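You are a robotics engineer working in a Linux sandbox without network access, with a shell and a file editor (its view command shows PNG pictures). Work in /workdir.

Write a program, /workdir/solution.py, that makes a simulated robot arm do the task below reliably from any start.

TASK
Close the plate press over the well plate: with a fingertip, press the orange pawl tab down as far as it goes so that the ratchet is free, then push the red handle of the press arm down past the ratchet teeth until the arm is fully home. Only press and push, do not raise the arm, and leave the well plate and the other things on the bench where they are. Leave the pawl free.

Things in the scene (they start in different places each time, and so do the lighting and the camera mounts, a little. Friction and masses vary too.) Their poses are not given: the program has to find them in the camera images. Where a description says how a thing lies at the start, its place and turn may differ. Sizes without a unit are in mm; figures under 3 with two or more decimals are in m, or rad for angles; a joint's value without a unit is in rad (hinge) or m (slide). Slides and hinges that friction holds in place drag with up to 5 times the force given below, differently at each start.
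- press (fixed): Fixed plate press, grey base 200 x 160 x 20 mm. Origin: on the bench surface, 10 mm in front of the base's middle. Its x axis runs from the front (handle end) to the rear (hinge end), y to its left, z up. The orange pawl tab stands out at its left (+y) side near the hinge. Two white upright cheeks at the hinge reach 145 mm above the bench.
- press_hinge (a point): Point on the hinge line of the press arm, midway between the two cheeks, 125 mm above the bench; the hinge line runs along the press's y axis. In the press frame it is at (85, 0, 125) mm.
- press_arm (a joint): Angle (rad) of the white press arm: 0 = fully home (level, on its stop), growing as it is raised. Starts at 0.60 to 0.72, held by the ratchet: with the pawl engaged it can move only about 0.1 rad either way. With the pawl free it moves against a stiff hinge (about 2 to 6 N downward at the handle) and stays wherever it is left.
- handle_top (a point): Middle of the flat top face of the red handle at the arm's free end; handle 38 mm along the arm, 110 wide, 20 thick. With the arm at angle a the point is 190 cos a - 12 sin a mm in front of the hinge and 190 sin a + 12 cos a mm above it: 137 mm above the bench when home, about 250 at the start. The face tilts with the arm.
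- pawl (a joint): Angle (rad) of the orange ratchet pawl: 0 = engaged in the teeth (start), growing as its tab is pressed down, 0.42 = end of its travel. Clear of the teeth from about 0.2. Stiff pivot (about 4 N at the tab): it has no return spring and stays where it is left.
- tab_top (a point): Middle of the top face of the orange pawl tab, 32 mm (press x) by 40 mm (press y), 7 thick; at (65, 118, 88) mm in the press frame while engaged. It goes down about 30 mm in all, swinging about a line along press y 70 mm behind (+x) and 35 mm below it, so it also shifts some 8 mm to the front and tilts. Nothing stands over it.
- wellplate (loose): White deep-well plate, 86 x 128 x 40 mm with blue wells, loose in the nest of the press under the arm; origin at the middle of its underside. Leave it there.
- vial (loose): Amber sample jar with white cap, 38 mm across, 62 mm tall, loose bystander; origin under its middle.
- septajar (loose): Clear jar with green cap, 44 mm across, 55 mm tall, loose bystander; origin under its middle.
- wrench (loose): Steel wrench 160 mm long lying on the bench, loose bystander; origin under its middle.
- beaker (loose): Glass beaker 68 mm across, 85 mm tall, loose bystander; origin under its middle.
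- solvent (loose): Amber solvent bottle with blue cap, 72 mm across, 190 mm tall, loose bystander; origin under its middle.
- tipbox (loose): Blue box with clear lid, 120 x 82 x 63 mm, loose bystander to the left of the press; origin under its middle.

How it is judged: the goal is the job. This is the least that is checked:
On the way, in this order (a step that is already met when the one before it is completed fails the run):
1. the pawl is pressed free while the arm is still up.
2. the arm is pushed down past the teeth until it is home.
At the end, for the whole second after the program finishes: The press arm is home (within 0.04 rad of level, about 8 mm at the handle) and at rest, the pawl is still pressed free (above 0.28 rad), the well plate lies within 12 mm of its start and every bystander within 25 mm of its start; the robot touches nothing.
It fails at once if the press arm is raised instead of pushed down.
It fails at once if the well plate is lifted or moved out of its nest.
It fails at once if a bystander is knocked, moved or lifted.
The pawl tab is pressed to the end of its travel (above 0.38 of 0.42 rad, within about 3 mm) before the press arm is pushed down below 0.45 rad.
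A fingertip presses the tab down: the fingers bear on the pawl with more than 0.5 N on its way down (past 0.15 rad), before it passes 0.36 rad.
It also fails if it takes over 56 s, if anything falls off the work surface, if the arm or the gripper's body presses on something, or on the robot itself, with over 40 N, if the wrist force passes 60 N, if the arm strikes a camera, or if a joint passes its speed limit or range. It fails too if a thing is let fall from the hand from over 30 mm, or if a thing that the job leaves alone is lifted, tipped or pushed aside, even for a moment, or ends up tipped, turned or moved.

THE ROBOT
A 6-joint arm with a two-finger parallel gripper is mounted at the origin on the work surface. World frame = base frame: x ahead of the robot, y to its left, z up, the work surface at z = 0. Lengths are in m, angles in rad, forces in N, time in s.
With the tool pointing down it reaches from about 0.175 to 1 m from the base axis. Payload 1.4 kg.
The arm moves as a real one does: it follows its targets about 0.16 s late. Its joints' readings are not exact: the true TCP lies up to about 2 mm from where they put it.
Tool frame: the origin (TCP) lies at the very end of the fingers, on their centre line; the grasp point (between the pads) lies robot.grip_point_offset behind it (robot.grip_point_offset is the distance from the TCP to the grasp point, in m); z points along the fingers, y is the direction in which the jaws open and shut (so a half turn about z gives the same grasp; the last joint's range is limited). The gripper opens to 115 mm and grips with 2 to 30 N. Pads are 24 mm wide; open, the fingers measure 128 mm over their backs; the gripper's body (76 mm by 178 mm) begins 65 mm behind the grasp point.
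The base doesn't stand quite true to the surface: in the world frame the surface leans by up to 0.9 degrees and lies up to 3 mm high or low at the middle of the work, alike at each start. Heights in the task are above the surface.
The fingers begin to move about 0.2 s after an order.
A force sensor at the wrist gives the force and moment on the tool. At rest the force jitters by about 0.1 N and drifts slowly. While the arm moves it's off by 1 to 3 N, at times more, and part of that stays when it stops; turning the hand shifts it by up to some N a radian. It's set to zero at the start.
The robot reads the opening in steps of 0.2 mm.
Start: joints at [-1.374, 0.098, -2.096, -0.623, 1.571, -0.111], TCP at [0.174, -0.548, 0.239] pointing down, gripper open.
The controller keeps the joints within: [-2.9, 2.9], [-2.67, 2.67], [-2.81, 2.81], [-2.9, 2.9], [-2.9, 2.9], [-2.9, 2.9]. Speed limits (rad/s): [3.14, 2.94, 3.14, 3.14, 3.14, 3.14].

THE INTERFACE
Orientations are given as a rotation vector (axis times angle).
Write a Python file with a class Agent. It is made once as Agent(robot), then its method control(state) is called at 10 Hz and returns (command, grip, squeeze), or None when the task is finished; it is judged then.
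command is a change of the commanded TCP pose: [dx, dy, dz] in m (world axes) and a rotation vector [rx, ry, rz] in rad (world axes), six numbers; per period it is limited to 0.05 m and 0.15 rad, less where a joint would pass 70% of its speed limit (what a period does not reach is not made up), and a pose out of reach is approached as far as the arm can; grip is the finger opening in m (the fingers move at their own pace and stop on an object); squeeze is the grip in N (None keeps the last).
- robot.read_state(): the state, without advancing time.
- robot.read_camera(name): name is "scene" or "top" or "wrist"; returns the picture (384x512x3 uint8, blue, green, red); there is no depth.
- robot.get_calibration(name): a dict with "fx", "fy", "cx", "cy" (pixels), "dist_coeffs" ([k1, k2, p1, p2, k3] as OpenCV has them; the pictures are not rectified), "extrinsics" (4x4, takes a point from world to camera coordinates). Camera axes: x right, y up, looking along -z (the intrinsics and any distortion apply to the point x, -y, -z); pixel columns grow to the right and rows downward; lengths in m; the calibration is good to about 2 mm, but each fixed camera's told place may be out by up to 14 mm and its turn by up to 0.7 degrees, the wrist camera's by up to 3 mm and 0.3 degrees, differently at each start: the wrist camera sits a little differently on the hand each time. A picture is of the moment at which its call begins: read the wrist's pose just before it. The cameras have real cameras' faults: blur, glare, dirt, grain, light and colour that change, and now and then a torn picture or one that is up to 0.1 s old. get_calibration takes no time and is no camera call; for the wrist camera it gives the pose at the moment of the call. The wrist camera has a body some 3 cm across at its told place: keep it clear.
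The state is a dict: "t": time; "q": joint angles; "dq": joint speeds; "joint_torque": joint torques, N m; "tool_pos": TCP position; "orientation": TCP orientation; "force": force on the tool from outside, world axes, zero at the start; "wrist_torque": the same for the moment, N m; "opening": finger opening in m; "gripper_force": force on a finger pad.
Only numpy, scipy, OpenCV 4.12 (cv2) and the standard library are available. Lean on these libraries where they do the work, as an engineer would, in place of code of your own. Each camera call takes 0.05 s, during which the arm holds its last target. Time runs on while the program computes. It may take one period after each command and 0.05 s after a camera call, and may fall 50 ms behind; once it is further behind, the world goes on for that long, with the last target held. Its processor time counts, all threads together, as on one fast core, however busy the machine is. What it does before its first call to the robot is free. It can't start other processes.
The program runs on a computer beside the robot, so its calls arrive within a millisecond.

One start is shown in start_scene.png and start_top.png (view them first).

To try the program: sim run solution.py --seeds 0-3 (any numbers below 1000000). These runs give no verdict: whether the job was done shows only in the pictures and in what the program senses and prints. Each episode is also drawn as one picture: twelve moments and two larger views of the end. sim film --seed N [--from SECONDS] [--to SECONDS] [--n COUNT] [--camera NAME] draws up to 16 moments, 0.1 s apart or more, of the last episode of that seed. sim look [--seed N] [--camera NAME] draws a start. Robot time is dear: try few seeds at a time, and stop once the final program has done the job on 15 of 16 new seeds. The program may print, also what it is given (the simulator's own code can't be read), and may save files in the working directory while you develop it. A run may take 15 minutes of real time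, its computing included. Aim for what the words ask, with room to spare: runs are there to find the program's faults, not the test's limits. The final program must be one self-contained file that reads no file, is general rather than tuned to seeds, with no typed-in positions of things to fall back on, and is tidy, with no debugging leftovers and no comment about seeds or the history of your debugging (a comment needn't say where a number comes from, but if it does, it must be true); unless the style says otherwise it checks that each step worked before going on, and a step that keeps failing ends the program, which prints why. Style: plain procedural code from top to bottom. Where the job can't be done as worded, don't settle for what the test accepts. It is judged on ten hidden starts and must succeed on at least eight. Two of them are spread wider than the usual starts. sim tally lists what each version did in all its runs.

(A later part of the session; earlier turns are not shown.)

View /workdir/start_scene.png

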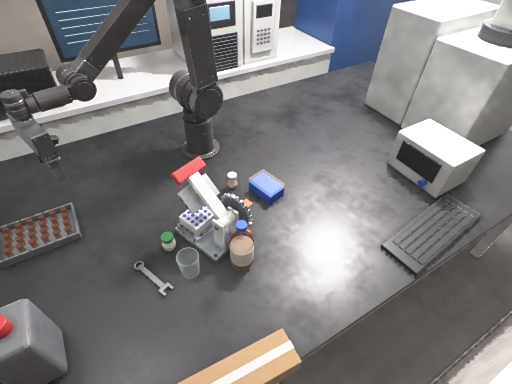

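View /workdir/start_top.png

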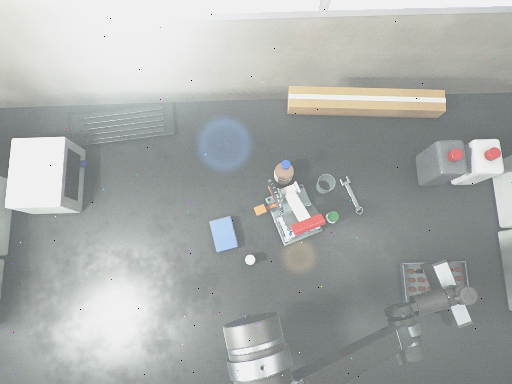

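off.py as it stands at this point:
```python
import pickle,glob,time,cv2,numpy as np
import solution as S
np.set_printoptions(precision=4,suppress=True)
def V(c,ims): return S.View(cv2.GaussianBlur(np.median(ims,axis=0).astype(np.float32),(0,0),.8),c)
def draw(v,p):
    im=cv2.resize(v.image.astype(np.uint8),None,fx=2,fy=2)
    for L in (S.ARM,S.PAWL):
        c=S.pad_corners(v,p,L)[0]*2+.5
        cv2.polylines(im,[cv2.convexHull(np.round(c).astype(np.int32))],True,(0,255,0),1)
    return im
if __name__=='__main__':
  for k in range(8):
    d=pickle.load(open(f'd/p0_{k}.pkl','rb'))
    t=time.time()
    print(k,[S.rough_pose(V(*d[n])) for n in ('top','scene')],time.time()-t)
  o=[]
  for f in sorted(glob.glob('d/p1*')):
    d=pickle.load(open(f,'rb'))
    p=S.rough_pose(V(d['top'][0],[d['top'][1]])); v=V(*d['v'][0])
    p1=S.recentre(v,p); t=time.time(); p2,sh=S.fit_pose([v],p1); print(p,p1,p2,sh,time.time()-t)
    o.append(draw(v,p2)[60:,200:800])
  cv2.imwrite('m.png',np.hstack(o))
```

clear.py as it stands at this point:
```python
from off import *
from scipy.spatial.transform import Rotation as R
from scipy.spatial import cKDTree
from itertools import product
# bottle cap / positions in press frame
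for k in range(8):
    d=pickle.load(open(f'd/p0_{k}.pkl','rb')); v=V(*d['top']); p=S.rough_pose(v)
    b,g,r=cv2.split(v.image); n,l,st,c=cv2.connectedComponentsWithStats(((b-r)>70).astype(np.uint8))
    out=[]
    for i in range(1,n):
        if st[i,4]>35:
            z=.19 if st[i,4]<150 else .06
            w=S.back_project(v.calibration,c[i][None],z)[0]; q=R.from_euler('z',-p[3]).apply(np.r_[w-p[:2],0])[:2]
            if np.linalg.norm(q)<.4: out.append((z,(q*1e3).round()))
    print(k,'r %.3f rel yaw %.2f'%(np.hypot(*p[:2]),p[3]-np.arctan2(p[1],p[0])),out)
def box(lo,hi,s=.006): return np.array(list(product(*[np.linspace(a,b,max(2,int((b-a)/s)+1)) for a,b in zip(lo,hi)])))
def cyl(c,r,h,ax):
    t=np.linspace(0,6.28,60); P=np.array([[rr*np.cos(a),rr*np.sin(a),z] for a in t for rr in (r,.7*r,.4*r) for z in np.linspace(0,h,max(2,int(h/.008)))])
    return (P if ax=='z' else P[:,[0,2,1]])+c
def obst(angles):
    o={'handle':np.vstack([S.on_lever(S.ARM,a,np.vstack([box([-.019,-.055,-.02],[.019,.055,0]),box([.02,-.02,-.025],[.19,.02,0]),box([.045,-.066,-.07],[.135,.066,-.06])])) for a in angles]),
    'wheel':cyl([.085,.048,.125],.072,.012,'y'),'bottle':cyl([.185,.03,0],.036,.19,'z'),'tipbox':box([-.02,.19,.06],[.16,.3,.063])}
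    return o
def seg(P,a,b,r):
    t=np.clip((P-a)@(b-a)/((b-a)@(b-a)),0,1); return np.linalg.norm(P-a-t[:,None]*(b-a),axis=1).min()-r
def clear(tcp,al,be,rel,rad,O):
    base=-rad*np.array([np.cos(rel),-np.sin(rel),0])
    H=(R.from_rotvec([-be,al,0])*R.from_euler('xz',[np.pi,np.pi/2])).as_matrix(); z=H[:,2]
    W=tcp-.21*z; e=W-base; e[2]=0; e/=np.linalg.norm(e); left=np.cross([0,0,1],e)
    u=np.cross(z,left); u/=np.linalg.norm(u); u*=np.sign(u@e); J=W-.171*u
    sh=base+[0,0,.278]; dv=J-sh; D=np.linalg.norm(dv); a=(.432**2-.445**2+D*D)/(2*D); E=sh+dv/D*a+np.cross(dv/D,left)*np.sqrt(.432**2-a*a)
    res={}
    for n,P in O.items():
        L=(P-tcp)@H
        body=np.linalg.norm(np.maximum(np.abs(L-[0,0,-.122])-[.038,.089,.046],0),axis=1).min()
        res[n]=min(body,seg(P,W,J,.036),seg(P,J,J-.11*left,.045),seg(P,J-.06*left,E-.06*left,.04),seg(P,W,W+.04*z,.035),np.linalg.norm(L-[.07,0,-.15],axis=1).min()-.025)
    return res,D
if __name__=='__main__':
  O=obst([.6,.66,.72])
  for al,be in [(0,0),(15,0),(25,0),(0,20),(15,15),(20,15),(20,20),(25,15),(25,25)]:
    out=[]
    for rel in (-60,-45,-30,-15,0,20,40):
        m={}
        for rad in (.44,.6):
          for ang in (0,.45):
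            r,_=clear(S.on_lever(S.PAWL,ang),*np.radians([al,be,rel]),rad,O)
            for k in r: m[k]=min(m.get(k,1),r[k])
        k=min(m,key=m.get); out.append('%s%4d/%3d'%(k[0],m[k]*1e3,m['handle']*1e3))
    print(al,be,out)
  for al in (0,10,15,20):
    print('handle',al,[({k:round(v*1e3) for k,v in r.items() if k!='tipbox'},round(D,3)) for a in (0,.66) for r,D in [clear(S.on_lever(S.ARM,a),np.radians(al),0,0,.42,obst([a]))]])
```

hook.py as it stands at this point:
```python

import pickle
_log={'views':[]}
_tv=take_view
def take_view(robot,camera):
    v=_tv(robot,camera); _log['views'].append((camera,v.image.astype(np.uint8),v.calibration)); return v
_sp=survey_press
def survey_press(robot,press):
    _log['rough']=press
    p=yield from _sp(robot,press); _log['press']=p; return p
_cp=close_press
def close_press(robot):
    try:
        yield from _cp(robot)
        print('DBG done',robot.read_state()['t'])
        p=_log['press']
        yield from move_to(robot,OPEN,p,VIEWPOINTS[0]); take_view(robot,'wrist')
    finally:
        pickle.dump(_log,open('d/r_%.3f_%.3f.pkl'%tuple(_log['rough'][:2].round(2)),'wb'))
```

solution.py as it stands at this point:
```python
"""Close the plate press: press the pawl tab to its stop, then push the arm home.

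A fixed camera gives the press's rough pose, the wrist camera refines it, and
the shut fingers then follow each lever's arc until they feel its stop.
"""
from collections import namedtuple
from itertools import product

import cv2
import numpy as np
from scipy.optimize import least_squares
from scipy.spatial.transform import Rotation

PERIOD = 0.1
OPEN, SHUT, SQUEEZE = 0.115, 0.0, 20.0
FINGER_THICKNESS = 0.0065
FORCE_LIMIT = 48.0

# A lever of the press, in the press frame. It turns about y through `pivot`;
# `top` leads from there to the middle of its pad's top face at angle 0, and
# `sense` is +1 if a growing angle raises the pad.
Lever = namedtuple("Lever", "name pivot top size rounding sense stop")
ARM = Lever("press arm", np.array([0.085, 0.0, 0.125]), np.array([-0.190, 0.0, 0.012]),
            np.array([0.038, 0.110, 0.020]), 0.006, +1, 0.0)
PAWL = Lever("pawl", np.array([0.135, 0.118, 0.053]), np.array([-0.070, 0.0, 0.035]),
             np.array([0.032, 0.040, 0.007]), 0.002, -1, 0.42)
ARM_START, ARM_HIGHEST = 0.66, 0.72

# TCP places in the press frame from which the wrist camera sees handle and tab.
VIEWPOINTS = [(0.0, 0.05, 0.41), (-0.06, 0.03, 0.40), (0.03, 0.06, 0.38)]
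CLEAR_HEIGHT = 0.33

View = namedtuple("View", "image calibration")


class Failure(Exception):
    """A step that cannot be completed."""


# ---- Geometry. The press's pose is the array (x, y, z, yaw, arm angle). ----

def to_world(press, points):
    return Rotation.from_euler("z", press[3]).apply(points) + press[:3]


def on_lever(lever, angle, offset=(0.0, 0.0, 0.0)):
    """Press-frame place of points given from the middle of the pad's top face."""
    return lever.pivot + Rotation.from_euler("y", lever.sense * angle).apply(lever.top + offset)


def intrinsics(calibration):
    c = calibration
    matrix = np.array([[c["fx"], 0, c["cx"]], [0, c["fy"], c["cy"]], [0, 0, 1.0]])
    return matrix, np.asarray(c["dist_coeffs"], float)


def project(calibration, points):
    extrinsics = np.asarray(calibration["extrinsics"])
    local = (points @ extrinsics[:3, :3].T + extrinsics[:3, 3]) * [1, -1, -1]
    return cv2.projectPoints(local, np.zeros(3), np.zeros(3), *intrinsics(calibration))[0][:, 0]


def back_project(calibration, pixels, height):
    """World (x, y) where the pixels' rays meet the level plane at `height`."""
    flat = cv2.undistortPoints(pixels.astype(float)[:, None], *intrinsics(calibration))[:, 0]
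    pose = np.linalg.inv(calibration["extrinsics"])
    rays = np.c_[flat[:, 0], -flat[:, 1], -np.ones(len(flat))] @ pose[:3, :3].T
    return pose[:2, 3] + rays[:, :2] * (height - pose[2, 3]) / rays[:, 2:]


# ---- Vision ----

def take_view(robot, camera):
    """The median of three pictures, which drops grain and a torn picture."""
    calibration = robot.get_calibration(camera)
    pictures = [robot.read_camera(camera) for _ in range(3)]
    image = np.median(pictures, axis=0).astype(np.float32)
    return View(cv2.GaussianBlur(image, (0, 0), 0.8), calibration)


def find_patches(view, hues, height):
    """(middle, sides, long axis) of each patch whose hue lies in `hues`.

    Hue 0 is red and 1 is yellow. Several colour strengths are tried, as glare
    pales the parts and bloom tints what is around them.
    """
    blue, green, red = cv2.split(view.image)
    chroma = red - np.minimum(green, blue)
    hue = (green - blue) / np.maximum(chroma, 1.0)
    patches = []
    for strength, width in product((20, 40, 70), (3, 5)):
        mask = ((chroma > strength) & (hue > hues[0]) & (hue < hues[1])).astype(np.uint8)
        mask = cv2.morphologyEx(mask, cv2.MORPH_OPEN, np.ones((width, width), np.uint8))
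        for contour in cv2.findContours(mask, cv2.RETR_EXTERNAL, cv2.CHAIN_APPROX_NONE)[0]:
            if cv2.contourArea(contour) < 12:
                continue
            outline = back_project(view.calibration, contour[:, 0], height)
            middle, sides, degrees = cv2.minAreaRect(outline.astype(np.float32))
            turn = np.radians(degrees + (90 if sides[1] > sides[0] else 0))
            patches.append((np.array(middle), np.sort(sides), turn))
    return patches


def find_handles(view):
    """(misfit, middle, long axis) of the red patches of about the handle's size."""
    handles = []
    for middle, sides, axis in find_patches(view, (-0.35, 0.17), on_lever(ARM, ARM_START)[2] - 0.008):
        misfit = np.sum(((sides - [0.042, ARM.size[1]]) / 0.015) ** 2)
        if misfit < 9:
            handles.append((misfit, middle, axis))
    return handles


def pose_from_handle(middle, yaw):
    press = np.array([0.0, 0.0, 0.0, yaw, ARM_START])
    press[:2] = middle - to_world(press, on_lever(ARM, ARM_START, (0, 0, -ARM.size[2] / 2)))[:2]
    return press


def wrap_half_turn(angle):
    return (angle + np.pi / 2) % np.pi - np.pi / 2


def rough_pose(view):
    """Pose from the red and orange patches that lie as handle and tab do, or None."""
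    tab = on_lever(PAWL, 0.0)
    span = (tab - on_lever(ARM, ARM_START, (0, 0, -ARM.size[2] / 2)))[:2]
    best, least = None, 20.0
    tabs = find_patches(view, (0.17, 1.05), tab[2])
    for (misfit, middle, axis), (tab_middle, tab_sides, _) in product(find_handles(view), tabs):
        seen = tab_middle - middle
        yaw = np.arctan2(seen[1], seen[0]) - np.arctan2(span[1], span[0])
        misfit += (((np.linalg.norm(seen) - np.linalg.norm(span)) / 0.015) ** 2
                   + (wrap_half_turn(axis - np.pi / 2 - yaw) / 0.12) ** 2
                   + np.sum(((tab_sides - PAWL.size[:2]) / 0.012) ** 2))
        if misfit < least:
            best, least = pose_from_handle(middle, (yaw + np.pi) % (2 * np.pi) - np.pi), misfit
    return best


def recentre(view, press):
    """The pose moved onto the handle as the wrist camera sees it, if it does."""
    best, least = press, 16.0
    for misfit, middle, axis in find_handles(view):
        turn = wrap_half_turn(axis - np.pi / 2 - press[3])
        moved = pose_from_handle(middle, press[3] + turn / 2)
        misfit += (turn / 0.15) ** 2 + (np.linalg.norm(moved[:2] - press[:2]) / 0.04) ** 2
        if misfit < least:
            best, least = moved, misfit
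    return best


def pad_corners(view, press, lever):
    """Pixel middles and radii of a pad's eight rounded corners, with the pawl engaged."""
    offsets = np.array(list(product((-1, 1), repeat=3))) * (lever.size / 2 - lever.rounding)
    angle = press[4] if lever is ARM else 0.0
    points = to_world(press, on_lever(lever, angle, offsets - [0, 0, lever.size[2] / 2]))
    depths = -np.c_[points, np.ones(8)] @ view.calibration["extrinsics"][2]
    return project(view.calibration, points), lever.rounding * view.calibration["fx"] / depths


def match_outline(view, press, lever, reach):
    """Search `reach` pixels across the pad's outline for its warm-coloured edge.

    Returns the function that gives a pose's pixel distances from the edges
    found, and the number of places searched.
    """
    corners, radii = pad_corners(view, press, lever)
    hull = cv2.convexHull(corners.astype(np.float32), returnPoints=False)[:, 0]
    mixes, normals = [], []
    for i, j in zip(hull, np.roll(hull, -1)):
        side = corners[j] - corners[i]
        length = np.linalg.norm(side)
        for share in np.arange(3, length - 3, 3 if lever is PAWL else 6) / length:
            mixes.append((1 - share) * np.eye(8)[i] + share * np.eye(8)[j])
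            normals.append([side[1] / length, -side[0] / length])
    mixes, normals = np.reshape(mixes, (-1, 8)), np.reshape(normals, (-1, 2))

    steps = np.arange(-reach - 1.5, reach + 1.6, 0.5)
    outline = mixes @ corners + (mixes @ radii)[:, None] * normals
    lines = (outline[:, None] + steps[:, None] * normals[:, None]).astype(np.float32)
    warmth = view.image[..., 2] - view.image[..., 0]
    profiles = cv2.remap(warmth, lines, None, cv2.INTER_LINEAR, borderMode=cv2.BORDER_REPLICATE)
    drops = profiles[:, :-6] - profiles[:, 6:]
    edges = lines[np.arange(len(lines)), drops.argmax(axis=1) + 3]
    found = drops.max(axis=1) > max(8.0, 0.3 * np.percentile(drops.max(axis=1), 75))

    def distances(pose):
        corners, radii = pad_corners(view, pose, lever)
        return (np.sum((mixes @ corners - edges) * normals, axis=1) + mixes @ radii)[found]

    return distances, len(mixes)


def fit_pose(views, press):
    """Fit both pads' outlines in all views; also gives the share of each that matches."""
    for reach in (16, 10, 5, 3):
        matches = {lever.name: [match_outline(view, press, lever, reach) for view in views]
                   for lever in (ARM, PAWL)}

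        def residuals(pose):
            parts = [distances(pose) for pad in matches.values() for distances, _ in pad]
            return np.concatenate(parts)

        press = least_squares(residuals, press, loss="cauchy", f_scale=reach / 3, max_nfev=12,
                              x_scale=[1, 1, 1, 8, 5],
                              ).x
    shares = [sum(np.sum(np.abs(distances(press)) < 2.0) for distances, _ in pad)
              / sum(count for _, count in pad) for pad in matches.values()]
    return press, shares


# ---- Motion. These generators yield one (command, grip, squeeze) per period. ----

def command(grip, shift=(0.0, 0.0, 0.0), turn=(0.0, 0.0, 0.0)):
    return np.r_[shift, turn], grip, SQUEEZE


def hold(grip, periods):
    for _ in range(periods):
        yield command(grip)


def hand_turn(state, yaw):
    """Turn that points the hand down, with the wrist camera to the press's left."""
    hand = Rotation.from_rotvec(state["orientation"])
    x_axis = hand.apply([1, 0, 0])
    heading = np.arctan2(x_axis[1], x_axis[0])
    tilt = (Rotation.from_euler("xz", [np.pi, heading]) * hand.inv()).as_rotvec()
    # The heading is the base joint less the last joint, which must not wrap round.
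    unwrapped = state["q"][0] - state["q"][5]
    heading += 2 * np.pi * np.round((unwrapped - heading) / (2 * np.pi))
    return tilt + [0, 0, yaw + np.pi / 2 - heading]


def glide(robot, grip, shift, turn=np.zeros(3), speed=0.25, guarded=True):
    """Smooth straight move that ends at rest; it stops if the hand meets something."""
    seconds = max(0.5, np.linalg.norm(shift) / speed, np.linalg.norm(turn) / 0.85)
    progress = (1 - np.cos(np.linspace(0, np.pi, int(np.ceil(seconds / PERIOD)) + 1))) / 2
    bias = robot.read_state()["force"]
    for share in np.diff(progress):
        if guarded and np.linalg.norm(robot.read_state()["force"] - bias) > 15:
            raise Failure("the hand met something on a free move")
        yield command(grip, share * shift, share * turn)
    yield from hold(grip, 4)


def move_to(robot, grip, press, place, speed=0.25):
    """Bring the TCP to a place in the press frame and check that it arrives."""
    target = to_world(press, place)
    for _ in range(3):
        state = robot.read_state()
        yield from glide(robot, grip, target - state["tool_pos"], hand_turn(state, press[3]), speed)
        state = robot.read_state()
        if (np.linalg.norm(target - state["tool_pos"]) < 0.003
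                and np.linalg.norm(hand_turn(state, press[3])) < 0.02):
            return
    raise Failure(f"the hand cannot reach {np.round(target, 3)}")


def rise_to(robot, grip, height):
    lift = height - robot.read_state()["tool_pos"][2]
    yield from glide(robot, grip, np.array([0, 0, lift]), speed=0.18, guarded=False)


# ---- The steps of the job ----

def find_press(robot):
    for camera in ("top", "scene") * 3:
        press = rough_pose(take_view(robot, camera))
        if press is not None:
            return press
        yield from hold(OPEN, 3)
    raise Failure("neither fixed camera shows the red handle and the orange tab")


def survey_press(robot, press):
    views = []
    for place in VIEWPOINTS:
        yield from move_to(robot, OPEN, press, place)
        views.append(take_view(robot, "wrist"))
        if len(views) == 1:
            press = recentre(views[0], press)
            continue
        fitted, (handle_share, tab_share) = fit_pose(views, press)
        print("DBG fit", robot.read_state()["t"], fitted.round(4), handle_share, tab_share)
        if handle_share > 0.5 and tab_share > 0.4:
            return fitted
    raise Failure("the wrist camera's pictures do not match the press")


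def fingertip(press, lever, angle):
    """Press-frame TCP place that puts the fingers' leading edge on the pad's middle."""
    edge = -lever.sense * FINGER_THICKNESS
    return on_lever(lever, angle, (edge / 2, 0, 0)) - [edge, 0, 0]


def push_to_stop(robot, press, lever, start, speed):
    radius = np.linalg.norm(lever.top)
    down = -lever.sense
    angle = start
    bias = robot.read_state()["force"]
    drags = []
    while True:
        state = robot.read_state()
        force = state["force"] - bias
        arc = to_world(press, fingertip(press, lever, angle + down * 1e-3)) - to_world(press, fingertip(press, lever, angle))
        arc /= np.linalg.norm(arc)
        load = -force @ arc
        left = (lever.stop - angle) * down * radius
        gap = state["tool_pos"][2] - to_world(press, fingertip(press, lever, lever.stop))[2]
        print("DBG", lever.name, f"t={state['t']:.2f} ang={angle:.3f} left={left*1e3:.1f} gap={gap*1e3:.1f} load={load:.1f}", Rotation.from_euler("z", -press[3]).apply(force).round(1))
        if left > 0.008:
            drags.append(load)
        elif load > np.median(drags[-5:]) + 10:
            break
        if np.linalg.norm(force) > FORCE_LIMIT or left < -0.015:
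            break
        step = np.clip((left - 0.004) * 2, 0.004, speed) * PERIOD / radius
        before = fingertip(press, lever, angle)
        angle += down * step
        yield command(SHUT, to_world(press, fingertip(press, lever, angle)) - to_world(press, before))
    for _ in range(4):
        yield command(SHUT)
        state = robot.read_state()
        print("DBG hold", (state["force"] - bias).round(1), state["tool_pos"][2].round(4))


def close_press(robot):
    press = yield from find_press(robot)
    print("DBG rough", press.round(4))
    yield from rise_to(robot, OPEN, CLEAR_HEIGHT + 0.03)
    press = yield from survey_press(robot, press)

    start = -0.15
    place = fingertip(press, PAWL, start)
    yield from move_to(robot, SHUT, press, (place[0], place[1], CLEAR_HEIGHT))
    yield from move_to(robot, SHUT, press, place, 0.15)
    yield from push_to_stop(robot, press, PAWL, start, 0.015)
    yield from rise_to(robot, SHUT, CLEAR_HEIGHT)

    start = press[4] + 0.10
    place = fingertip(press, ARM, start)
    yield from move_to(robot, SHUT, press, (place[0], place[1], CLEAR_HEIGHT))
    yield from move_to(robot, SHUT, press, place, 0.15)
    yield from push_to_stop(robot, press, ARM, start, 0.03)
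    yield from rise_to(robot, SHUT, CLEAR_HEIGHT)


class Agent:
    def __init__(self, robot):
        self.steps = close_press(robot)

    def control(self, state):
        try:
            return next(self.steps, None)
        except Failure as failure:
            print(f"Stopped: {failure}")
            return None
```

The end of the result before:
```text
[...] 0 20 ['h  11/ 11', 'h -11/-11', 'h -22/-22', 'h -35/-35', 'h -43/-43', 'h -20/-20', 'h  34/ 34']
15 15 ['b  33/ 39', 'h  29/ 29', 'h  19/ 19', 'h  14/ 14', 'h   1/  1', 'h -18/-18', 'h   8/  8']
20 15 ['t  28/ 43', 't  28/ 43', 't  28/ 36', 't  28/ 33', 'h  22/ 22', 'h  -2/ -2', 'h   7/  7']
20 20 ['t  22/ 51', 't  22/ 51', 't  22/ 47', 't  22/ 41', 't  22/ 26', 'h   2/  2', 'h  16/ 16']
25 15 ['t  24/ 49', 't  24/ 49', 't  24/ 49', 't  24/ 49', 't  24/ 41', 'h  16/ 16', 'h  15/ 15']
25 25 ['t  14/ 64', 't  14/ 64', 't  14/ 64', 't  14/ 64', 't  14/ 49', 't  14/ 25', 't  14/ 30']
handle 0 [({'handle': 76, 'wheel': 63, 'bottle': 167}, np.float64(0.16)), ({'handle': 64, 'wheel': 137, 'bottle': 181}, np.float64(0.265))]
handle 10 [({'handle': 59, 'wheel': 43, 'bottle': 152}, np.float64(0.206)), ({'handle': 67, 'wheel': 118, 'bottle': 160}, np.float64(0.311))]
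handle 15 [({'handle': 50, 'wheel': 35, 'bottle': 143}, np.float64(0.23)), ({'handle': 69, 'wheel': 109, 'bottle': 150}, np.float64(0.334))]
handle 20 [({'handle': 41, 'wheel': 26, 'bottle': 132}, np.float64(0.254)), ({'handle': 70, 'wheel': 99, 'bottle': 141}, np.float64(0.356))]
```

```bash
cd /workdir; python3 - <<'E'
s=open('solution.py').read()
a=s.index("PERIOD = 0.1"); b=s.index("View = namedtuple")
s=s[:a]+'''PERIOD = 0.1
OPEN, SHUT, SQUEEZE = 0.115, 0.0, 30.0
TIP_HALF_SIZE = np.array([0.012, 0.004, 0.0])  # end of the shut fingers, tool frame

# A lever of the press, in the press frame. It turns about y through `pivot`;
# `top` leads from there to the middle of its pad's top face at angle 0, and
# `sense` is +1 if a growing angle raises the pad. `stop` is the angle to push
# it to, at `speed`, with the hand leaning by the rotation vector `lean`.
Lever = namedtuple("Lever", "name pivot top size rounding sense stop speed lean")
ARM = Lever(name="press arm", pivot=np.array([0.085, 0.0, 0.125]),
            top=np.array([-0.190, 0.0, 0.012]), size=np.array([0.038, 0.110, 0.020]),
            rounding=0.006, sense=+1, stop=0.0, speed=0.025, lean=np.radians([0, 10, 0]))
# At the tab, leaning to the rear and left keeps the robot's wrist clear of the raised handle.
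PAWL = Lever(name="pawl", pivot=np.array([0.135, 0.118, 0.053]),
             top=np.array([-0.070, 0.0, 0.035]), size=np.array([0.032, 0.040, 0.007]),
             rounding=0.002, sense=-1, stop=0.42, speed=0.012, lean=np.radians([-10, 25, 0]))
ARM_START = 0.66
UPRIGHT = np.zeros(3)

# TCP places in the press frame from which the wrist camera sees handle and tab.
VIEWPOINTS = [(0.0, 0.05, 0.41), (-0.06, 0.03, 0.40), (0.03, 0.06, 0.38)]
CLEAR_HEIGHT = 0.34     # TCP height at which the hand passes over everything

STAND_OFF = 0.015       # a push starts this far short of the pad
STOP_WINDOW = 0.008     # the stop must be felt this near to where it is expected
CREEP_SPEED = 0.0025    # m/s near the stop
STOP_RISE = 6.0         # N above the lever's drag that mark the stop
FORCE_LIMIT = 48.0      # N at which a push is broken off
BUMP_FORCE = 20.0       # N at which a free move is broken off
SHEAR_YIELD = 1.5e-5    # m per period and N that the fingers give way along the pad

'''+s[b:]
a=s.index("def fit_pose")
s=s[:a]+'''def fit_pose(views, press):
    """Fit both pads' outlines in all views; also gives the share of each that matches."""
    for reach in (16, 10, 5, 3):
        pads = [[match_outline(view, press, lever, reach) for view in views]
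                for lever in (ARM, PAWL)]

        def residuals(pose):
            return np.concatenate([distances(pose) for pad in pads for distances, _ in pad]
                                  + [[pose[2] / 0.004]])

        press = least_squares(residuals, press, loss="cauchy", f_scale=reach / 3,
                              x_scale=[1, 1, 1, 8, 5], max_nfev=12).x
    shares = [sum(np.sum(np.abs(distances(press)) < 2.0) for distances, _ in pad)
              / max(1, sum(count for _, count in pad)) for pad in pads]
    return press, shares


# ---- Motion. The generators yield one (command, grip, squeeze) per period. ----

def command(grip, shift=(0.0, 0.0, 0.0), turn=(0.0, 0.0, 0.0)):
    return np.r_[shift, turn], grip, SQUEEZE


def hold(grip, periods):
    for _ in range(periods):
        yield command(grip)


def hand_in_press(lean):
    """Hand orientation in the press frame: pointing down, its camera to the left."""
    return Rotation.from_rotvec(lean) * Rotation.from_euler("xz", [np.pi, np.pi / 2])


def glide(robot, grip, shift, turn, speed, guarded=True):
    """Smooth straight move that ends at rest."""
    seconds = max(0.5, np.linalg.norm(shift) / speed, np.linalg.norm(turn) / 0.85)
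    progress = (1 - np.cos(np.linspace(0, np.pi, int(np.ceil(seconds / PERIOD)) + 1))) / 2
    bias = robot.read_state()["force"]
    for share in np.diff(progress):
        if guarded and np.linalg.norm(robot.read_state()["force"] - bias) > BUMP_FORCE:
            raise Failure("the hand met something on a free move")
        yield command(grip, share * shift, share * turn)
    yield from hold(grip, 4)


def move_to(robot, grip, press, place, lean, speed=0.25):
    """Bring the TCP to a place in the press frame and check that it arrives."""
    target = to_world(press, place)
    hand = Rotation.from_euler("z", press[3]) * hand_in_press(lean)
    for tries_left in (3, 2, 1, 0):
        state = robot.read_state()
        shift = target - state["tool_pos"]
        turn = (hand * Rotation.from_rotvec(state["orientation"]).inv()).as_rotvec()
        if np.linalg.norm(shift) < 0.003 and np.linalg.norm(turn) < 0.02:
            return
        if tries_left:
            yield from glide(robot, grip, shift, turn, speed)
    raise Failure(f"the hand cannot reach {np.round(target, 3)}")


def rise(robot, grip):
    lift = np.array([0.0, 0.0, CLEAR_HEIGHT - robot.read_state()["tool_pos"][2]])
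    yield from glide(robot, grip, lift, np.zeros(3), 0.18, guarded=False)


def swing_over(robot, press):
    """Go to the first viewpoint, turning the hand the way its last joint allows."""
    state = robot.read_state()
    heading = state["q"][0] - state["q"][5]
    shift = to_world(press, VIEWPOINTS[0]) - state["tool_pos"]
    yield from glide(robot, OPEN, shift, np.array([0, 0, press[3] + np.pi / 2 - heading]), 0.25)


# ---- The steps of the job ----

def find_press(robot):
    """The rough poses that the fixed cameras give."""
    for _ in range(5):
        poses = [rough_pose(take_view(robot, camera)) for camera in ("top", "scene")]
        poses = [pose for pose in poses if pose is not None]
        if poses:
            return poses
        yield from hold(OPEN, 5)
    raise Failure("neither fixed camera shows the red handle and the orange tab")


def survey_press(robot, rough_poses):
    """The exact pose, from two or three views of the wrist camera."""
    for press in rough_poses:
        yield from swing_over(robot, press)
        views = []
        for place in VIEWPOINTS:
            yield from move_to(robot, OPEN, press, place, UPRIGHT)
            views.append(take_view(robot, "wrist"))
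            press = recentre(views[-1], press)
            if len(views) < 2:
                continue
            fitted, (handle_share, tab_share) = fit_pose(views, press)
            plausible = abs(fitted[2]) < 0.015 and abs(fitted[4] - ARM_START) < 0.13
            # Glare can bleach the tab; the handle in all views then fixes the pose.
            handle_suffices = len(views) == len(VIEWPOINTS) and handle_share > 0.7
            if plausible and (min(handle_share, tab_share) > 0.5 or handle_suffices):
                return fitted
    raise Failure("the wrist camera's pictures do not match the press")


def pad_normal(lever, angle):
    return Rotation.from_euler("y", lever.sense * angle).apply([0, 0, 1])


def fingertip(lever, angle):
    """Press-frame TCP place at which the fingers' end rests on the pad's middle."""
    normal = pad_normal(lever, angle)
    overhang = np.abs(hand_in_press(lever.lean).inv().apply(normal)) @ TIP_HALF_SIZE
    return on_lever(lever, angle) + overhang * normal


def follow_arc(robot, press, lever, angle):
    """Push along the lever's arc; returns None at its stop, or else what went wrong."""
    turn = Rotation.from_euler("z", press[3])
    angle_per_metre = -lever.sense / np.linalg.norm(lever.top)
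    end = to_world(press, fingertip(lever, lever.stop))
    bias = robot.read_state()["force"]
    loads = [0.0] * 10
    while True:
        state = robot.read_state()
        force = turn.inv().apply(state["force"] - bias)
        normal = pad_normal(lever, angle)
        to_go = (lever.stop - angle) / angle_per_metre
        travel = np.clip(2 * (to_go - 0.005), CREEP_SPEED, lever.speed) * PERIOD
        step = fingertip(lever, angle + travel * angle_per_metre) - fingertip(lever, angle)
        loads.append(-force @ step / np.linalg.norm(step))
        short = (state["tool_pos"] - end) @ turn.apply(pad_normal(lever, lever.stop))

        if abs(short) < STOP_WINDOW and loads[-1] > np.median(loads[-10:-2]) + STOP_RISE:
            return None
        if np.linalg.norm(force) > FORCE_LIMIT:
            return f"it jams {1000 * short:.0f} mm short of its stop"
        if short < -STOP_WINDOW or to_go < -2 * STOP_WINDOW:
            return "no stop was felt at the end of its travel"

        shear = force - (force @ normal) * normal
        yield command(SHUT, turn.apply(step + SHEAR_YIELD * shear))
        angle += travel * angle_per_metre


def push_to_stop(robot, press, lever, angle):
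    """Push a lever from `angle` down to its stop and lift the hand clear again."""
    start = angle + lever.sense * STAND_OFF / np.linalg.norm(lever.top)
    place = fingertip(lever, start)
    for _ in range(2):
        yield from move_to(robot, SHUT, press, (place[0], place[1], CLEAR_HEIGHT), lever.lean)
        if robot.read_state()["opening"] > 0.01:
            yield from hold(SHUT, 10)
        if robot.read_state()["opening"] > 0.01:
            raise Failure("the fingers do not shut")
        yield from move_to(robot, SHUT, press, place, lever.lean, speed=0.15)
        trouble = yield from follow_arc(robot, press, lever, start)
        yield from rise(robot, SHUT)
        if trouble is None:
            return
        print(f"Pushing the {lever.name}: {trouble}")
    raise Failure(f"the {lever.name} could not be pushed to its stop")


def close_press(robot):
    rough_poses = yield from find_press(robot)
    yield from rise(robot, OPEN)
    press = yield from survey_press(robot, rough_poses)
    yield from push_to_stop(robot, press, PAWL, 0.0)
    yield from push_to_stop(robot, press, ARM, press[4])
    print("The pawl is pressed free and the press arm is home.")


class Agent:
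    def __init__(self, robot):
        self.steps = close_press(robot)

    def control(self, state):
        try:
            return next(self.steps, None)
        except Failure as failure:
            print(f"Stopped: {failure}")
            return None
'''
open('solution.py','w').write(s)
E
mkdir -p looks; time (for s in $(seq 100 159); do for c in top scene; do f=$(sim look --seed $s --camera $c | cut -d' ' -f2); mv $f looks/${c}_$s.png; done; done)
cat > lk.py <<'E'
from off import *
d=pickle.load(open('d/p0_0.pkl','rb'))
for s in range(100,160):
    P=[S.rough_pose(V(d[n][0],[cv2.imread(f'looks/{n}_{s}.png')])) for n in ('top','scene')]
    p=P[0]
    print(s,[None if p is None else p[[0,1,3]].round(2) for p in P], '' if p is None else 'r %.2f rel %.2f'%(np.hypot(*p[:2]),p[3]-np.arctan2(p[1],p[0])))
E
python3 lk.py
```

```text
100 [array([0.48, 0.13, 0.07]), array([0.55, 0.06, 0.03])] r 0.50 rel -0.20
101 [array([ 0.53, -0.15, -0.42]), array([ 0.55, -0.16, -0.54])] r 0.55 rel -0.15
102 [array([ 0.48, -0.06, -0.13]), array([ 0.52, -0.12, -0.19])] r 0.49 rel -0.01
103 [array([ 0.62, -0.14,  0.45]), array([ 0.64, -0.19,  0.45])] r 0.63 rel 0.67
104 [array([ 0.51,  0.03, -0.4 ]), array([ 0.52, -0.  , -0.46])] r 0.51 rel -0.46
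105 [array([0.49, 0.05, 0.11]), array([0.53, 0.03, 0.11])] r 0.49 rel 0.01
106 [array([ 0.52, -0.05, -0.07]), array([ 0.55, -0.07, -0.07])] r 0.52 rel 0.02
107 [array([ 0.56, -0.07, -0.25]), array([ 0.57, -0.11, -0.27])] r 0.56 rel -0.13
108 [array([ 0.5 ,  0.06, -0.42]), array([ 0.55,  0.04, -0.49])] r 0.50 rel -0.53
109 [array([0.49, 0.03, 0.08]), array([ 0.51, -0.  ,  0.04])] r 0.49 rel 0.02
110 [array([ 0.51, -0.08,  0.31]), array([ 0.55, -0.09,  0.29])] r 0.52 rel 0.47
111 [array([ 0.51, -0.11,  0.34]), array([ 0.55, -0.14,  0.31])] r 0.52 rel 0.56
112 [array([0.53, 0.18, 0.28]), None] r 0.56 rel -0.05
113 [array([ 0.52, -0.06,  0.23]), array([ 0.58, -0.08,  0.18])] r 0.52 rel 0.35
114 [array([ 0.53, -0.17, -0.35]), array([ 0.55, -0.2 , -0.36])] r 0.55 rel -0.04
115 [array([ 0.57, -0.01,  0.38]), None] r 0.57 rel 0.41
116 [array([0.53, 0.05, 0.03]), array([ 0.56,  0.01, -0.07])] r 0.53 rel -0.05
117 [array([ 0.51, -0.16,  0.01]), array([ 0.56, -0.19, -0.12])] r 0.54 rel 0.32
118 [array([0.53, 0.14, 0.11]), None] r 0.55 rel -0.16
119 [array([ 0.54,  0.06, -0.4 ]), array([ 0.56,  0.06, -0.47])] r 0.55 rel -0.52
120 [array([ 0.52, -0.17, -0.17]), array([ 0.53, -0.2 , -0.24])] r 0.54 rel 0.15
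121 [array([ 0.51, -0.11,  0.03]), array([ 0.56, -0.15, -0.11])] r 0.52 rel 0.25
122 [array([ 0.53, -0.11, -0.44]), array([ 0.54, -0.12, -0.56])] r 0.54 rel -0.23
123 [array([ 0.47, -0.1 , -0.34]), array([ 0.51, -0.15, -0.39])] r 0.49 rel -0.13
124 [array([0.51, 0.08, 0.55]), None] r 0.51 rel 0.38
125 [array([0.54, 0.08, 0.31]), None] r 0.55 rel 0.16
126 [array([0.49, 0.13, 0.13]), None] r 0.51 rel -0.13
127 [array([0.52, 0.03, 0.51]), None] r 0.52 rel 0.46
128 [array([0.54, 0.02, 0.19]), array([0.53, 0.01, 0.13])] r 0.54 rel 0.15
129 [array([ 0.55, -0.09,  0.08]), array([ 0.61, -0.12,  0.03])] r 0.56 rel 0.24
130 [array([ 0.49, -0.03, -0.16]), array([ 0.55, -0.07, -0.29])] r 0.49 rel -0.09
131 [array([ 0.5 ,  0.03, -0.55]), array([ 0.53, -0.01, -0.51])] r 0.50 rel -0.61
132 [array([0.5 , 0.07, 0.54]), None] r 0.51 rel 0.40
133 [array([ 0.5 , -0.07, -0.4 ]), array([ 0.56, -0.07, -0.43])] r 0.51 rel -0.27
134 [array([ 0.49, -0.06,  0.38]), array([ 0.54, -0.11,  0.32])] r 0.50 rel 0.51
135 [array([ 0.48, -0.04,  0.08]), array([ 0.52, -0.08,  0.05])] r 0.48 rel 0.17
136 [array([ 0.57, -0.06,  0.39]), array([ 0.6 , -0.1 ,  0.35])] r 0.58 rel 0.50
137 [array([ 0.55, -0.09,  0.46]), array([ 0.55, -0.09,  0.39])] r 0.55 rel 0.61
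138 [array([0.54, 0.15, 0.74]), None] r 0.56 rel 0.46
139 [array([ 0.47, -0.06, -0.11]), array([ 0.49, -0.09, -0.14])] r 0.47 rel 0.01
140 [array([ 0.48, -0.  ,  0.22]), array([ 0.5 , -0.04,  0.13])] r 0.48 rel 0.23
141 [array([ 0.49,  0.07, -0.21]), array([ 0.53,  0.03, -0.15])] r 0.50 rel -0.34
142 [array([ 0.48, -0.24,  0.32]), array([ 0.53, -0.26,  0.27])] r 0.54 rel 0.77
143 [array([0.54, 0.17, 0.48]), None] r 0.56 rel 0.17
144 [array([ 0.51, -0.14, -0.67]), array([ 0.56, -0.2 , -0.72])] r 0.53 rel -0.40
145 [array([ 0.5 , -0.17, -0.37]), None] r 0.52 rel -0.04
146 [array([ 0.51, -0.09,  0.38]), None] r 0.52 rel 0.55
147 [array([ 0.48,  0.07, -0.15]), array([ 0.57,  0.02, -0.15])] r 0.49 rel -0.29
148 [array([ 0.48, -0.05,  0.23]), array([ 0.54, -0.08,  0.21])] r 0.48 rel 0.34
149 [array([ 0.51, -0.01, -0.05]), array([ 0.54, -0.02, -0.22])] r 0.51 rel -0.03
150 [array([0.51, 0.11, 0.15]), array([0.51, 0.1 , 0.01])] r 0.52 rel -0.07
151 [array([ 0.49, -0.02,  0.6 ]), None] r 0.49 rel 0.64
152 [array([ 0.54, -0.19, -0.2 ]), None] r 0.57 rel 0.13
153 [array([0.54, 0.01, 0.54]), None] r 0.54 rel 0.53
154 [array([ 0.53, -0.01, -0.53]), array([ 0.57, -0.06, -0.62])] r 0.53 rel -0.52
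155 [array([ 0.5 ,  0.05, -0.15]), array([ 0.6 , -0.02, -0.26])] r 0.51 rel -0.25
156 [array([ 0.46, -0.23, -0.08]), array([ 0.46, -0.24, -0.21])] r 0.51 rel 0.38
157 [array([0.52, 0.02, 0.12]), None] r 0.52 rel 0.08
158 [array([0.58, 0.08, 0.24]), None] r 0.58 rel 0.10
159 [array([ 0.46, -0.04, -0.63]), array([ 0.52, -0.05, -0.74])] r 0.46 rel -0.55

real	2m59.316s
user	0m4.148s
sys	0m1.476s
```

```bash
cd /workdir; sed -i 's/for al,be in \[.*\]:/for al,be in [(25,10),(25,15),(28,15),(30,10)]:/; s/(-60,-45,-30,-15,0,20,40)/(-55,-30,0,15,30,45,60)/; s/\[.185,.03,0\]/[.165,.0,0]/; s/range(8)/range(0)/' clear.py; python3 clear.py | head -4
python3 - <<'E'
s=open('solution.py').read()
a=s.index("def rough_pose"); b=s.index("def recentre")
s=s[:a]+'''def rough_pose(view):
    """Pose from the red and orange patches that lie as handle and tab do, or None."""
    tab = on_lever(PAWL, 0.0)
    span = (tab - on_lever(ARM, ARM_START, (0, 0, -ARM.size[2] / 2)))[:2]
    tabs = find_patches(view, (0.17, 1.05), tab[2])
    guesses = []
    for misfit, middle, axis in find_handles(view):
        # Without the tab, the handle's end of the press is taken to face the robot.
        bearing = np.arctan2(middle[1], middle[0])
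        guesses.append((misfit + 15, middle, bearing + wrap_half_turn(axis - np.pi / 2 - bearing)))
        for tab_middle, tab_sides, _ in tabs:
            seen = tab_middle - middle
            yaw = np.arctan2(span[0] * seen[1] - span[1] * seen[0], span @ seen)
            pairing = (((np.linalg.norm(seen) - np.linalg.norm(span)) / 0.015) ** 2
                       + (wrap_half_turn(axis - np.pi / 2 - yaw) / 0.12) ** 2
                       + np.sum(((tab_sides - PAWL.size[:2]) / 0.012) ** 2))
            guesses.append((misfit + pairing, middle, yaw))
    if not guesses:
        return None
    _, middle, yaw = min(guesses, key=lambda guess: guess[0])
    return pose_from_handle(middle, yaw)


'''+s[b:]
s=s.replace("shows the red handle and the orange tab","shows the red handle")
open('solution.py','w').write(s)
E
python3 lk.py | awk 'NR>10' | head -50
```

```text
25 10 ['t  30/ 42', 't  30/ 42', 't  30/ 37', 'h  22/ 22', 'h   8/  8', 'h  15/ 15', 't  30/ 42']
25 15 ['t  24/ 49', 't  24/ 49', 't  24/ 41', 'h  22/ 22', 'h  13/ 13', 'h  22/ 22', 't  24/ 49']
28 15 ['t  23/ 53', 't  23/ 53', 't  23/ 52', 't  23/ 34', 'h  22/ 22', 't  23/ 27', 't  23/ 53']
30 10 ['t  27/ 49', 't  27/ 49', 't  27/ 49', 't  27/ 41', 'h  25/ 25', 'h  26/ 26', 't  27/ 49']
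110 [array([ 0.51, -0.08,  0.31]), array([ 0.55, -0.09,  0.29])] r 0.52 rel 0.47
111 [array([ 0.51, -0.11,  0.34]), array([ 0.55, -0.14,  0.31])] r 0.52 rel 0.56
112 [array([0.53, 0.18, 0.28]), array([0.54, 0.17, 0.29])] r 0.56 rel -0.05
113 [array([ 0.52, -0.06,  0.23]), array([ 0.58, -0.08,  0.18])] r 0.52 rel 0.35
114 [array([ 0.53, -0.17, -0.35]), array([ 0.55, -0.2 , -0.36])] r 0.55 rel -0.04
115 [array([ 0.57, -0.01,  0.38]), array([ 0.59, -0.05,  0.29])] r 0.57 rel 0.41
116 [array([0.53, 0.05, 0.03]), array([ 0.56,  0.01, -0.07])] r 0.53 rel -0.05
117 [array([ 0.51, -0.16,  0.01]), array([ 0.56, -0.19, -0.12])] r 0.54 rel 0.32
118 [array([0.53, 0.14, 0.11]), array([ 0.56,  0.14, -0.08])] r 0.55 rel -0.16
119 [array([ 0.54,  0.06, -0.4 ]), array([ 0.56,  0.06, -0.47])] r 0.55 rel -0.52
120 [array([ 0.52, -0.17, -0.17]), array([ 0.53, -0.2 , -0.24])] r 0.54 rel 0.15
121 [array([ 0.51, -0.11,  0.03]), array([ 0.56, -0.15, -0.11])] r 0.52 rel 0.25
122 [array([ 0.53, -0.11, -0.44]), array([ 0.54, -0.12, -0.56])] r 0.54 rel -0.23
123 [array([ 0.47, -0.1 , -0.34]), array([ 0.51, -0.15, -0.39])] r 0.49 rel -0.13
124 [array([0.51, 0.08, 0.55]), array([0.54, 0.09, 0.53])] r 0.51 rel 0.38
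125 [array([0.54, 0.08, 0.31]), array([0.58, 0.06, 0.24])] r 0.55 rel 0.16
126 [array([0.49, 0.13, 0.13]), array([0.49, 0.12, 0.08])] r 0.51 rel -0.13
127 [array([0.52, 0.03, 0.51]), array([ 0.59, -0.02,  0.4 ])] r 0.52 rel 0.46
128 [array([0.54, 0.02, 0.19]), array([0.53, 0.01, 0.13])] r 0.54 rel 0.15
129 [array([ 0.55, -0.09,  0.08]), array([ 0.61, -0.12,  0.03])] r 0.56 rel 0.24
130 [array([ 0.49, -0.03, -0.16]), array([ 0.55, -0.07, -0.29])] r 0.49 rel -0.09
131 [array([ 0.5 ,  0.03, -0.55]), array([ 0.53, -0.01, -0.51])] r 0.50 rel -0.61
132 [array([0.5 , 0.07, 0.54]), array([0.54, 0.04, 0.44])] r 0.51 rel 0.40
133 [array([ 0.5 , -0.07, -0.4 ]), array([ 0.56, -0.07, -0.43])] r 0.51 rel -0.27
134 [array([ 0.49, -0.06,  0.38]), array([ 0.54, -0.11,  0.32])] r 0.50 rel 0.51
135 [array([ 0.48, -0.04,  0.08]), array([ 0.52, -0.08,  0.05])] r 0.48 rel 0.17
136 [array([ 0.57, -0.06,  0.39]), array([ 0.6 , -0.1 ,  0.35])] r 0.58 rel 0.50
137 [array([ 0.55, -0.09,  0.46]), array([ 0.55, -0.09,  0.39])] r 0.55 rel 0.61
138 [array([0.54, 0.15, 0.74]), array([0.57, 0.11, 0.67])] r 0.56 rel 0.46
139 [array([ 0.47, -0.06, -0.11]), array([ 0.49, -0.09, -0.14])] r 0.47 rel 0.01
140 [array([ 0.48, -0.  ,  0.22]), array([ 0.5 , -0.04,  0.13])] r 0.48 rel 0.23
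141 [array([ 0.49,  0.07, -0.21]), array([ 0.53,  0.03, -0.15])] r 0.50 rel -0.34
142 [array([ 0.48, -0.24,  0.32]), array([ 0.53, -0.26,  0.27])] r 0.54 rel 0.77
143 [array([0.54, 0.17, 0.48]), array([0.54, 0.16, 0.47])] r 0.56 rel 0.17
144 [array([ 0.51, -0.14, -0.67]), array([ 0.56, -0.2 , -0.72])] r 0.53 rel -0.40
145 [array([ 0.5 , -0.17, -0.37]), array([ 0.54, -0.19, -0.46])] r 0.52 rel -0.04
146 [array([ 0.51, -0.09,  0.38]), array([0.18, 1.88, 0.53])] r 0.52 rel 0.55
147 [array([ 0.48,  0.07, -0.15]), array([ 0.57,  0.02, -0.15])] r 0.49 rel -0.29
148 [array([ 0.48, -0.05,  0.23]), array([ 0.54, -0.08,  0.21])] r 0.48 rel 0.34
149 [array([ 0.51, -0.01, -0.05]), array([ 0.54, -0.02, -0.22])] r 0.51 rel -0.03
150 [array([0.51, 0.11, 0.15]), array([0.51, 0.1 , 0.01])] r 0.52 rel -0.07
151 [array([ 0.49, -0.02,  0.6 ]), array([ 0.53, -0.03,  0.55])] r 0.49 rel 0.64
152 [array([ 0.54, -0.19, -0.2 ]), array([0.75, 0.5 , 1.56])] r 0.57 rel 0.13
153 [array([0.54, 0.01, 0.54]), array([ 0.6 , -0.05,  0.51])] r 0.54 rel 0.53
154 [array([ 0.53, -0.01, -0.53]), array([ 0.57, -0.06, -0.62])] r 0.53 rel -0.52
155 [array([ 0.5 ,  0.05, -0.15]), array([ 0.6 , -0.02, -0.26])] r 0.51 rel -0.25
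156 [array([ 0.46, -0.23, -0.08]), array([ 0.46, -0.24, -0.21])] r 0.51 rel 0.38
157 [array([0.52, 0.02, 0.12]), array([ 0.56, -0.03, -0.06])] r 0.52 rel 0.08
158 [array([0.58, 0.08, 0.24]), array([0.61, 0.03, 0.1 ])] r 0.58 rel 0.10
159 [array([ 0.46, -0.04, -0.63]), array([ 0.52, -0.05, -0.74])] r 0.46 rel -0.55
```

```bash
cd /workdir; python3 - <<'E'
s=open('solution.py').read()
s=s.replace("[-10, 25, 0]","[-12, 28, 0]")
s=s.replace('''        if misfit < 9:
''','''        if misfit < 9 and 0.2 < np.linalg.norm(middle) < 0.8:
''').replace("of the red patches of about the handle's size.","of the handle-sized red patches within reach.")
open('solution.py','w').write(s)
E
cat > hook.py <<'E'

import pickle
_log={'views':[],'tr':{}}
_tv=take_view
def take_view(robot,camera):
    v=_tv(robot,camera); _log['views'].append((camera,v.image.astype(np.uint8),v.calibration)); return v
_fp=fit_pose
def fit_pose(v,p):
    r=_fp(v,p); print('fit',len(v),r[0].round(4),np.round(r[1],2),'rel %.2f'%(r[0][3]-np.arctan2(r[0][1],r[0][0]))); return r
_sp=survey_press
def survey_press(robot,press):
    _log['rough']=press[0]
    p=yield from _sp(robot,press); _log['press']=p; return p
_fa=follow_arc
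def follow_arc(robot,press,lever,angle):
    g=_fa(robot,press,lever,angle); T=Rotation.from_euler('z',-press[3]); b=robot.read_state()['force']; tr=[]
    while True:
        st=robot.read_state(); tr.append(np.r_[st['t'],T.apply(st['tool_pos']-press[:3]),T.apply(st['force']-b),st['q'],st['joint_torque']])
        try: c=next(g)
        except StopIteration as e:
            tr=np.array(tr); _log['tr'][lever.name]=tr; F=np.linalg.norm(tr[:,4:7],axis=1); k=np.argmax(F>2.2)
            print(lever.name,e.value,'t %.1f-%.1f'%(tr[0,0],tr[-1,0]),'touch z %.1f'%(tr[k,3]*1e3),'end err',((tr[-1,1:4]-fingertip(lever,lever.stop))*1e3).round(1),'drag %.1f Fend %.1f'%(np.median(F[k:]),F[-1]),'q',tr[-1,7:13].round(2))
            return e.value
        yield c
_cp=close_press
def close_press(robot):
    try:
        yield from _cp(robot)
        print('done',robot.read_state()['t'])
        p=_log['press']
        yield from move_to(robot,OPEN,p,VIEWPOINTS[0],UPRIGHT); v=take_view(robot,'wrist')
        q=p.copy(); q[4]=0
        for reach in (6,3):
            d,_=match_outline(v,q,ARM,reach); q[4]=least_squares(lambda a:d(np.r_[p[:4],a]),[q[4]],loss='cauchy').x[0]
        def corners(a,view):
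            o=np.array(list(product((-1,1),repeat=3)))*(PAWL.size/2-.002)-[0,0,.0035]
            return project(view.calibration,to_world(p,on_lever(PAWL,a,o)))
        global pad_corners
        pc=pad_corners
        def pcs(view,pose,lever): return corners(pose[4],view),np.full(8,2.)
        pad_corners=pcs; a=.35
        for reach in (8,4,3):
            d,_=match_outline(v,np.r_[p[:4],a],PAWL,reach); a=least_squares(lambda a:d(np.r_[p[:4],a]),[a],loss='cauchy').x[0]
        pad_corners=pc
        print('seen at end: arm %.3f pawl %.3f'%(q[4],a))
    finally:
        pickle.dump(_log,open('d/r_%.3f_%.3f.pkl'%tuple(_log['rough'][:2].round(2)),'wb'))
E
cat solution.py hook.py > dev.py; sim run dev.py --seeds 131,142,111,159
```

```text
seed 131: ran (32.15 s)
  peaks (forces smoothed over 0.04 s; joint_speed as a share of its limit): {'wrist_N': 20.98, 'joint_speed': 0.5}
  printed:
    fit 2 [ 0.4918  0.0326 -0.0015 -0.5382  0.6888] [0.97 0.94] rel -0.60
    pawl None t 8.9-16.1 touch z 93.3 end err [4.6 0.7 1.3] drag 13.4 Fend 20.2 q [ 0.04  0.6  -1.73 -0.24  1.66 -1.02]
    press arm None t 20.1-28.1 touch z 258.1 end err [0.6 0.3 1.8] drag 4.6 Fend 14.7 q [ 0.01 -0.04 -2.48 -0.72  1.66 -1.03]
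    The pawl is pressed free and the press arm is home.
    done 29.7
    seen at end: arm 0.013 pawl 0.457
seed 142: ran (33.45 s)
  peaks (forces smoothed over 0.04 s; joint_speed as a share of its limit): {'wrist_N': 16.11, 'joint_speed': 0.35}
  printed:
    fit 2 [ 4.779e-01 -2.385e-01 -1.000e-04  2.859e-01  6.574e-01] [1. 1.] rel 0.75
    pawl None t 9.7-16.4 touch z 91.3 end err [3.  0.6 0.6] drag 6.1 Fend 14.5 q [-0.18  0.42 -2.14 -0.62  1.17 -1.96]
    press arm None t 20.5-29.4 touch z 251.3 end err [-0.8  1.2 -1. ] drag 4.6 Fend 12.3 q [-0.69  0.09 -2.39 -0.8   1.43 -2.54]
    The pawl is pressed free and the press arm is home.
    done 31.0
    seen at end: arm 0.016 pawl 0.482
seed 111: ran (33.95 s)
  peaks (forces smoothed over 0.04 s; joint_speed as a share of its limit): {'wrist_N': 17.69, 'joint_speed': 0.34}
  printed:
    fit 2 [ 0.53   -0.1252  0.0008  0.3335  0.6229] [0.99 0.99] rel 0.57
    pawl None t 9.7-16.9 touch z 90.9 end err [ 3.   0.7 -0.5] drag 7.5 Fend 16.1 q [ 0.02  0.48 -2.   -0.49  1.23 -1.81]
    press arm None t 21.0-29.9 touch z 246.0 end err [-1.3  1.1 -1.7] drag 4.6 Fend 11.7 q [-0.44  0.08 -2.38 -0.76  1.45 -2.33]
    The pawl is pressed free and the press arm is home.
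    done 31.5
    seen at end: arm 0.014 pawl 0.469
seed 159: ran (30.65 s)
  peaks (forces smoothed over 0.04 s; joint_speed as a share of its limit): {'wrist_N': 18.07, 'joint_speed': 0.5}
  printed:
    fit 2 [ 0.4791 -0.0306 -0.0028 -0.552   0.6902] [0.95 0.9 ] rel -0.49
    pawl None t 8.7-15.2 touch z 94.3 end err [5.1 0.9 2.5] drag 9.9 Fend 17.2 q [-0.06  0.57 -1.78 -0.26  1.62 -1.09]
    press arm None t 19.2-26.6 touch z 258.8 end err [ 1.7 -0.   2.9] drag 5.1 Fend 15.9 q [-0.14 -0.09 -2.52 -0.7   1.64 -1.17]
    The pawl is pressed free and the press arm is home.
    done 28.2
    seen at end: arm 0.006 pawl 0.431
seed 111 drawn, picture: /workdir/pics/film_18_111.png
seed 131 drawn, picture: /workdir/pics/film_18_131.png
seed 142 drawn, picture: /workdir/pics/film_18_142.png
seed 159 drawn, picture: /workdir/pics/film_18_159.png
4 run
```

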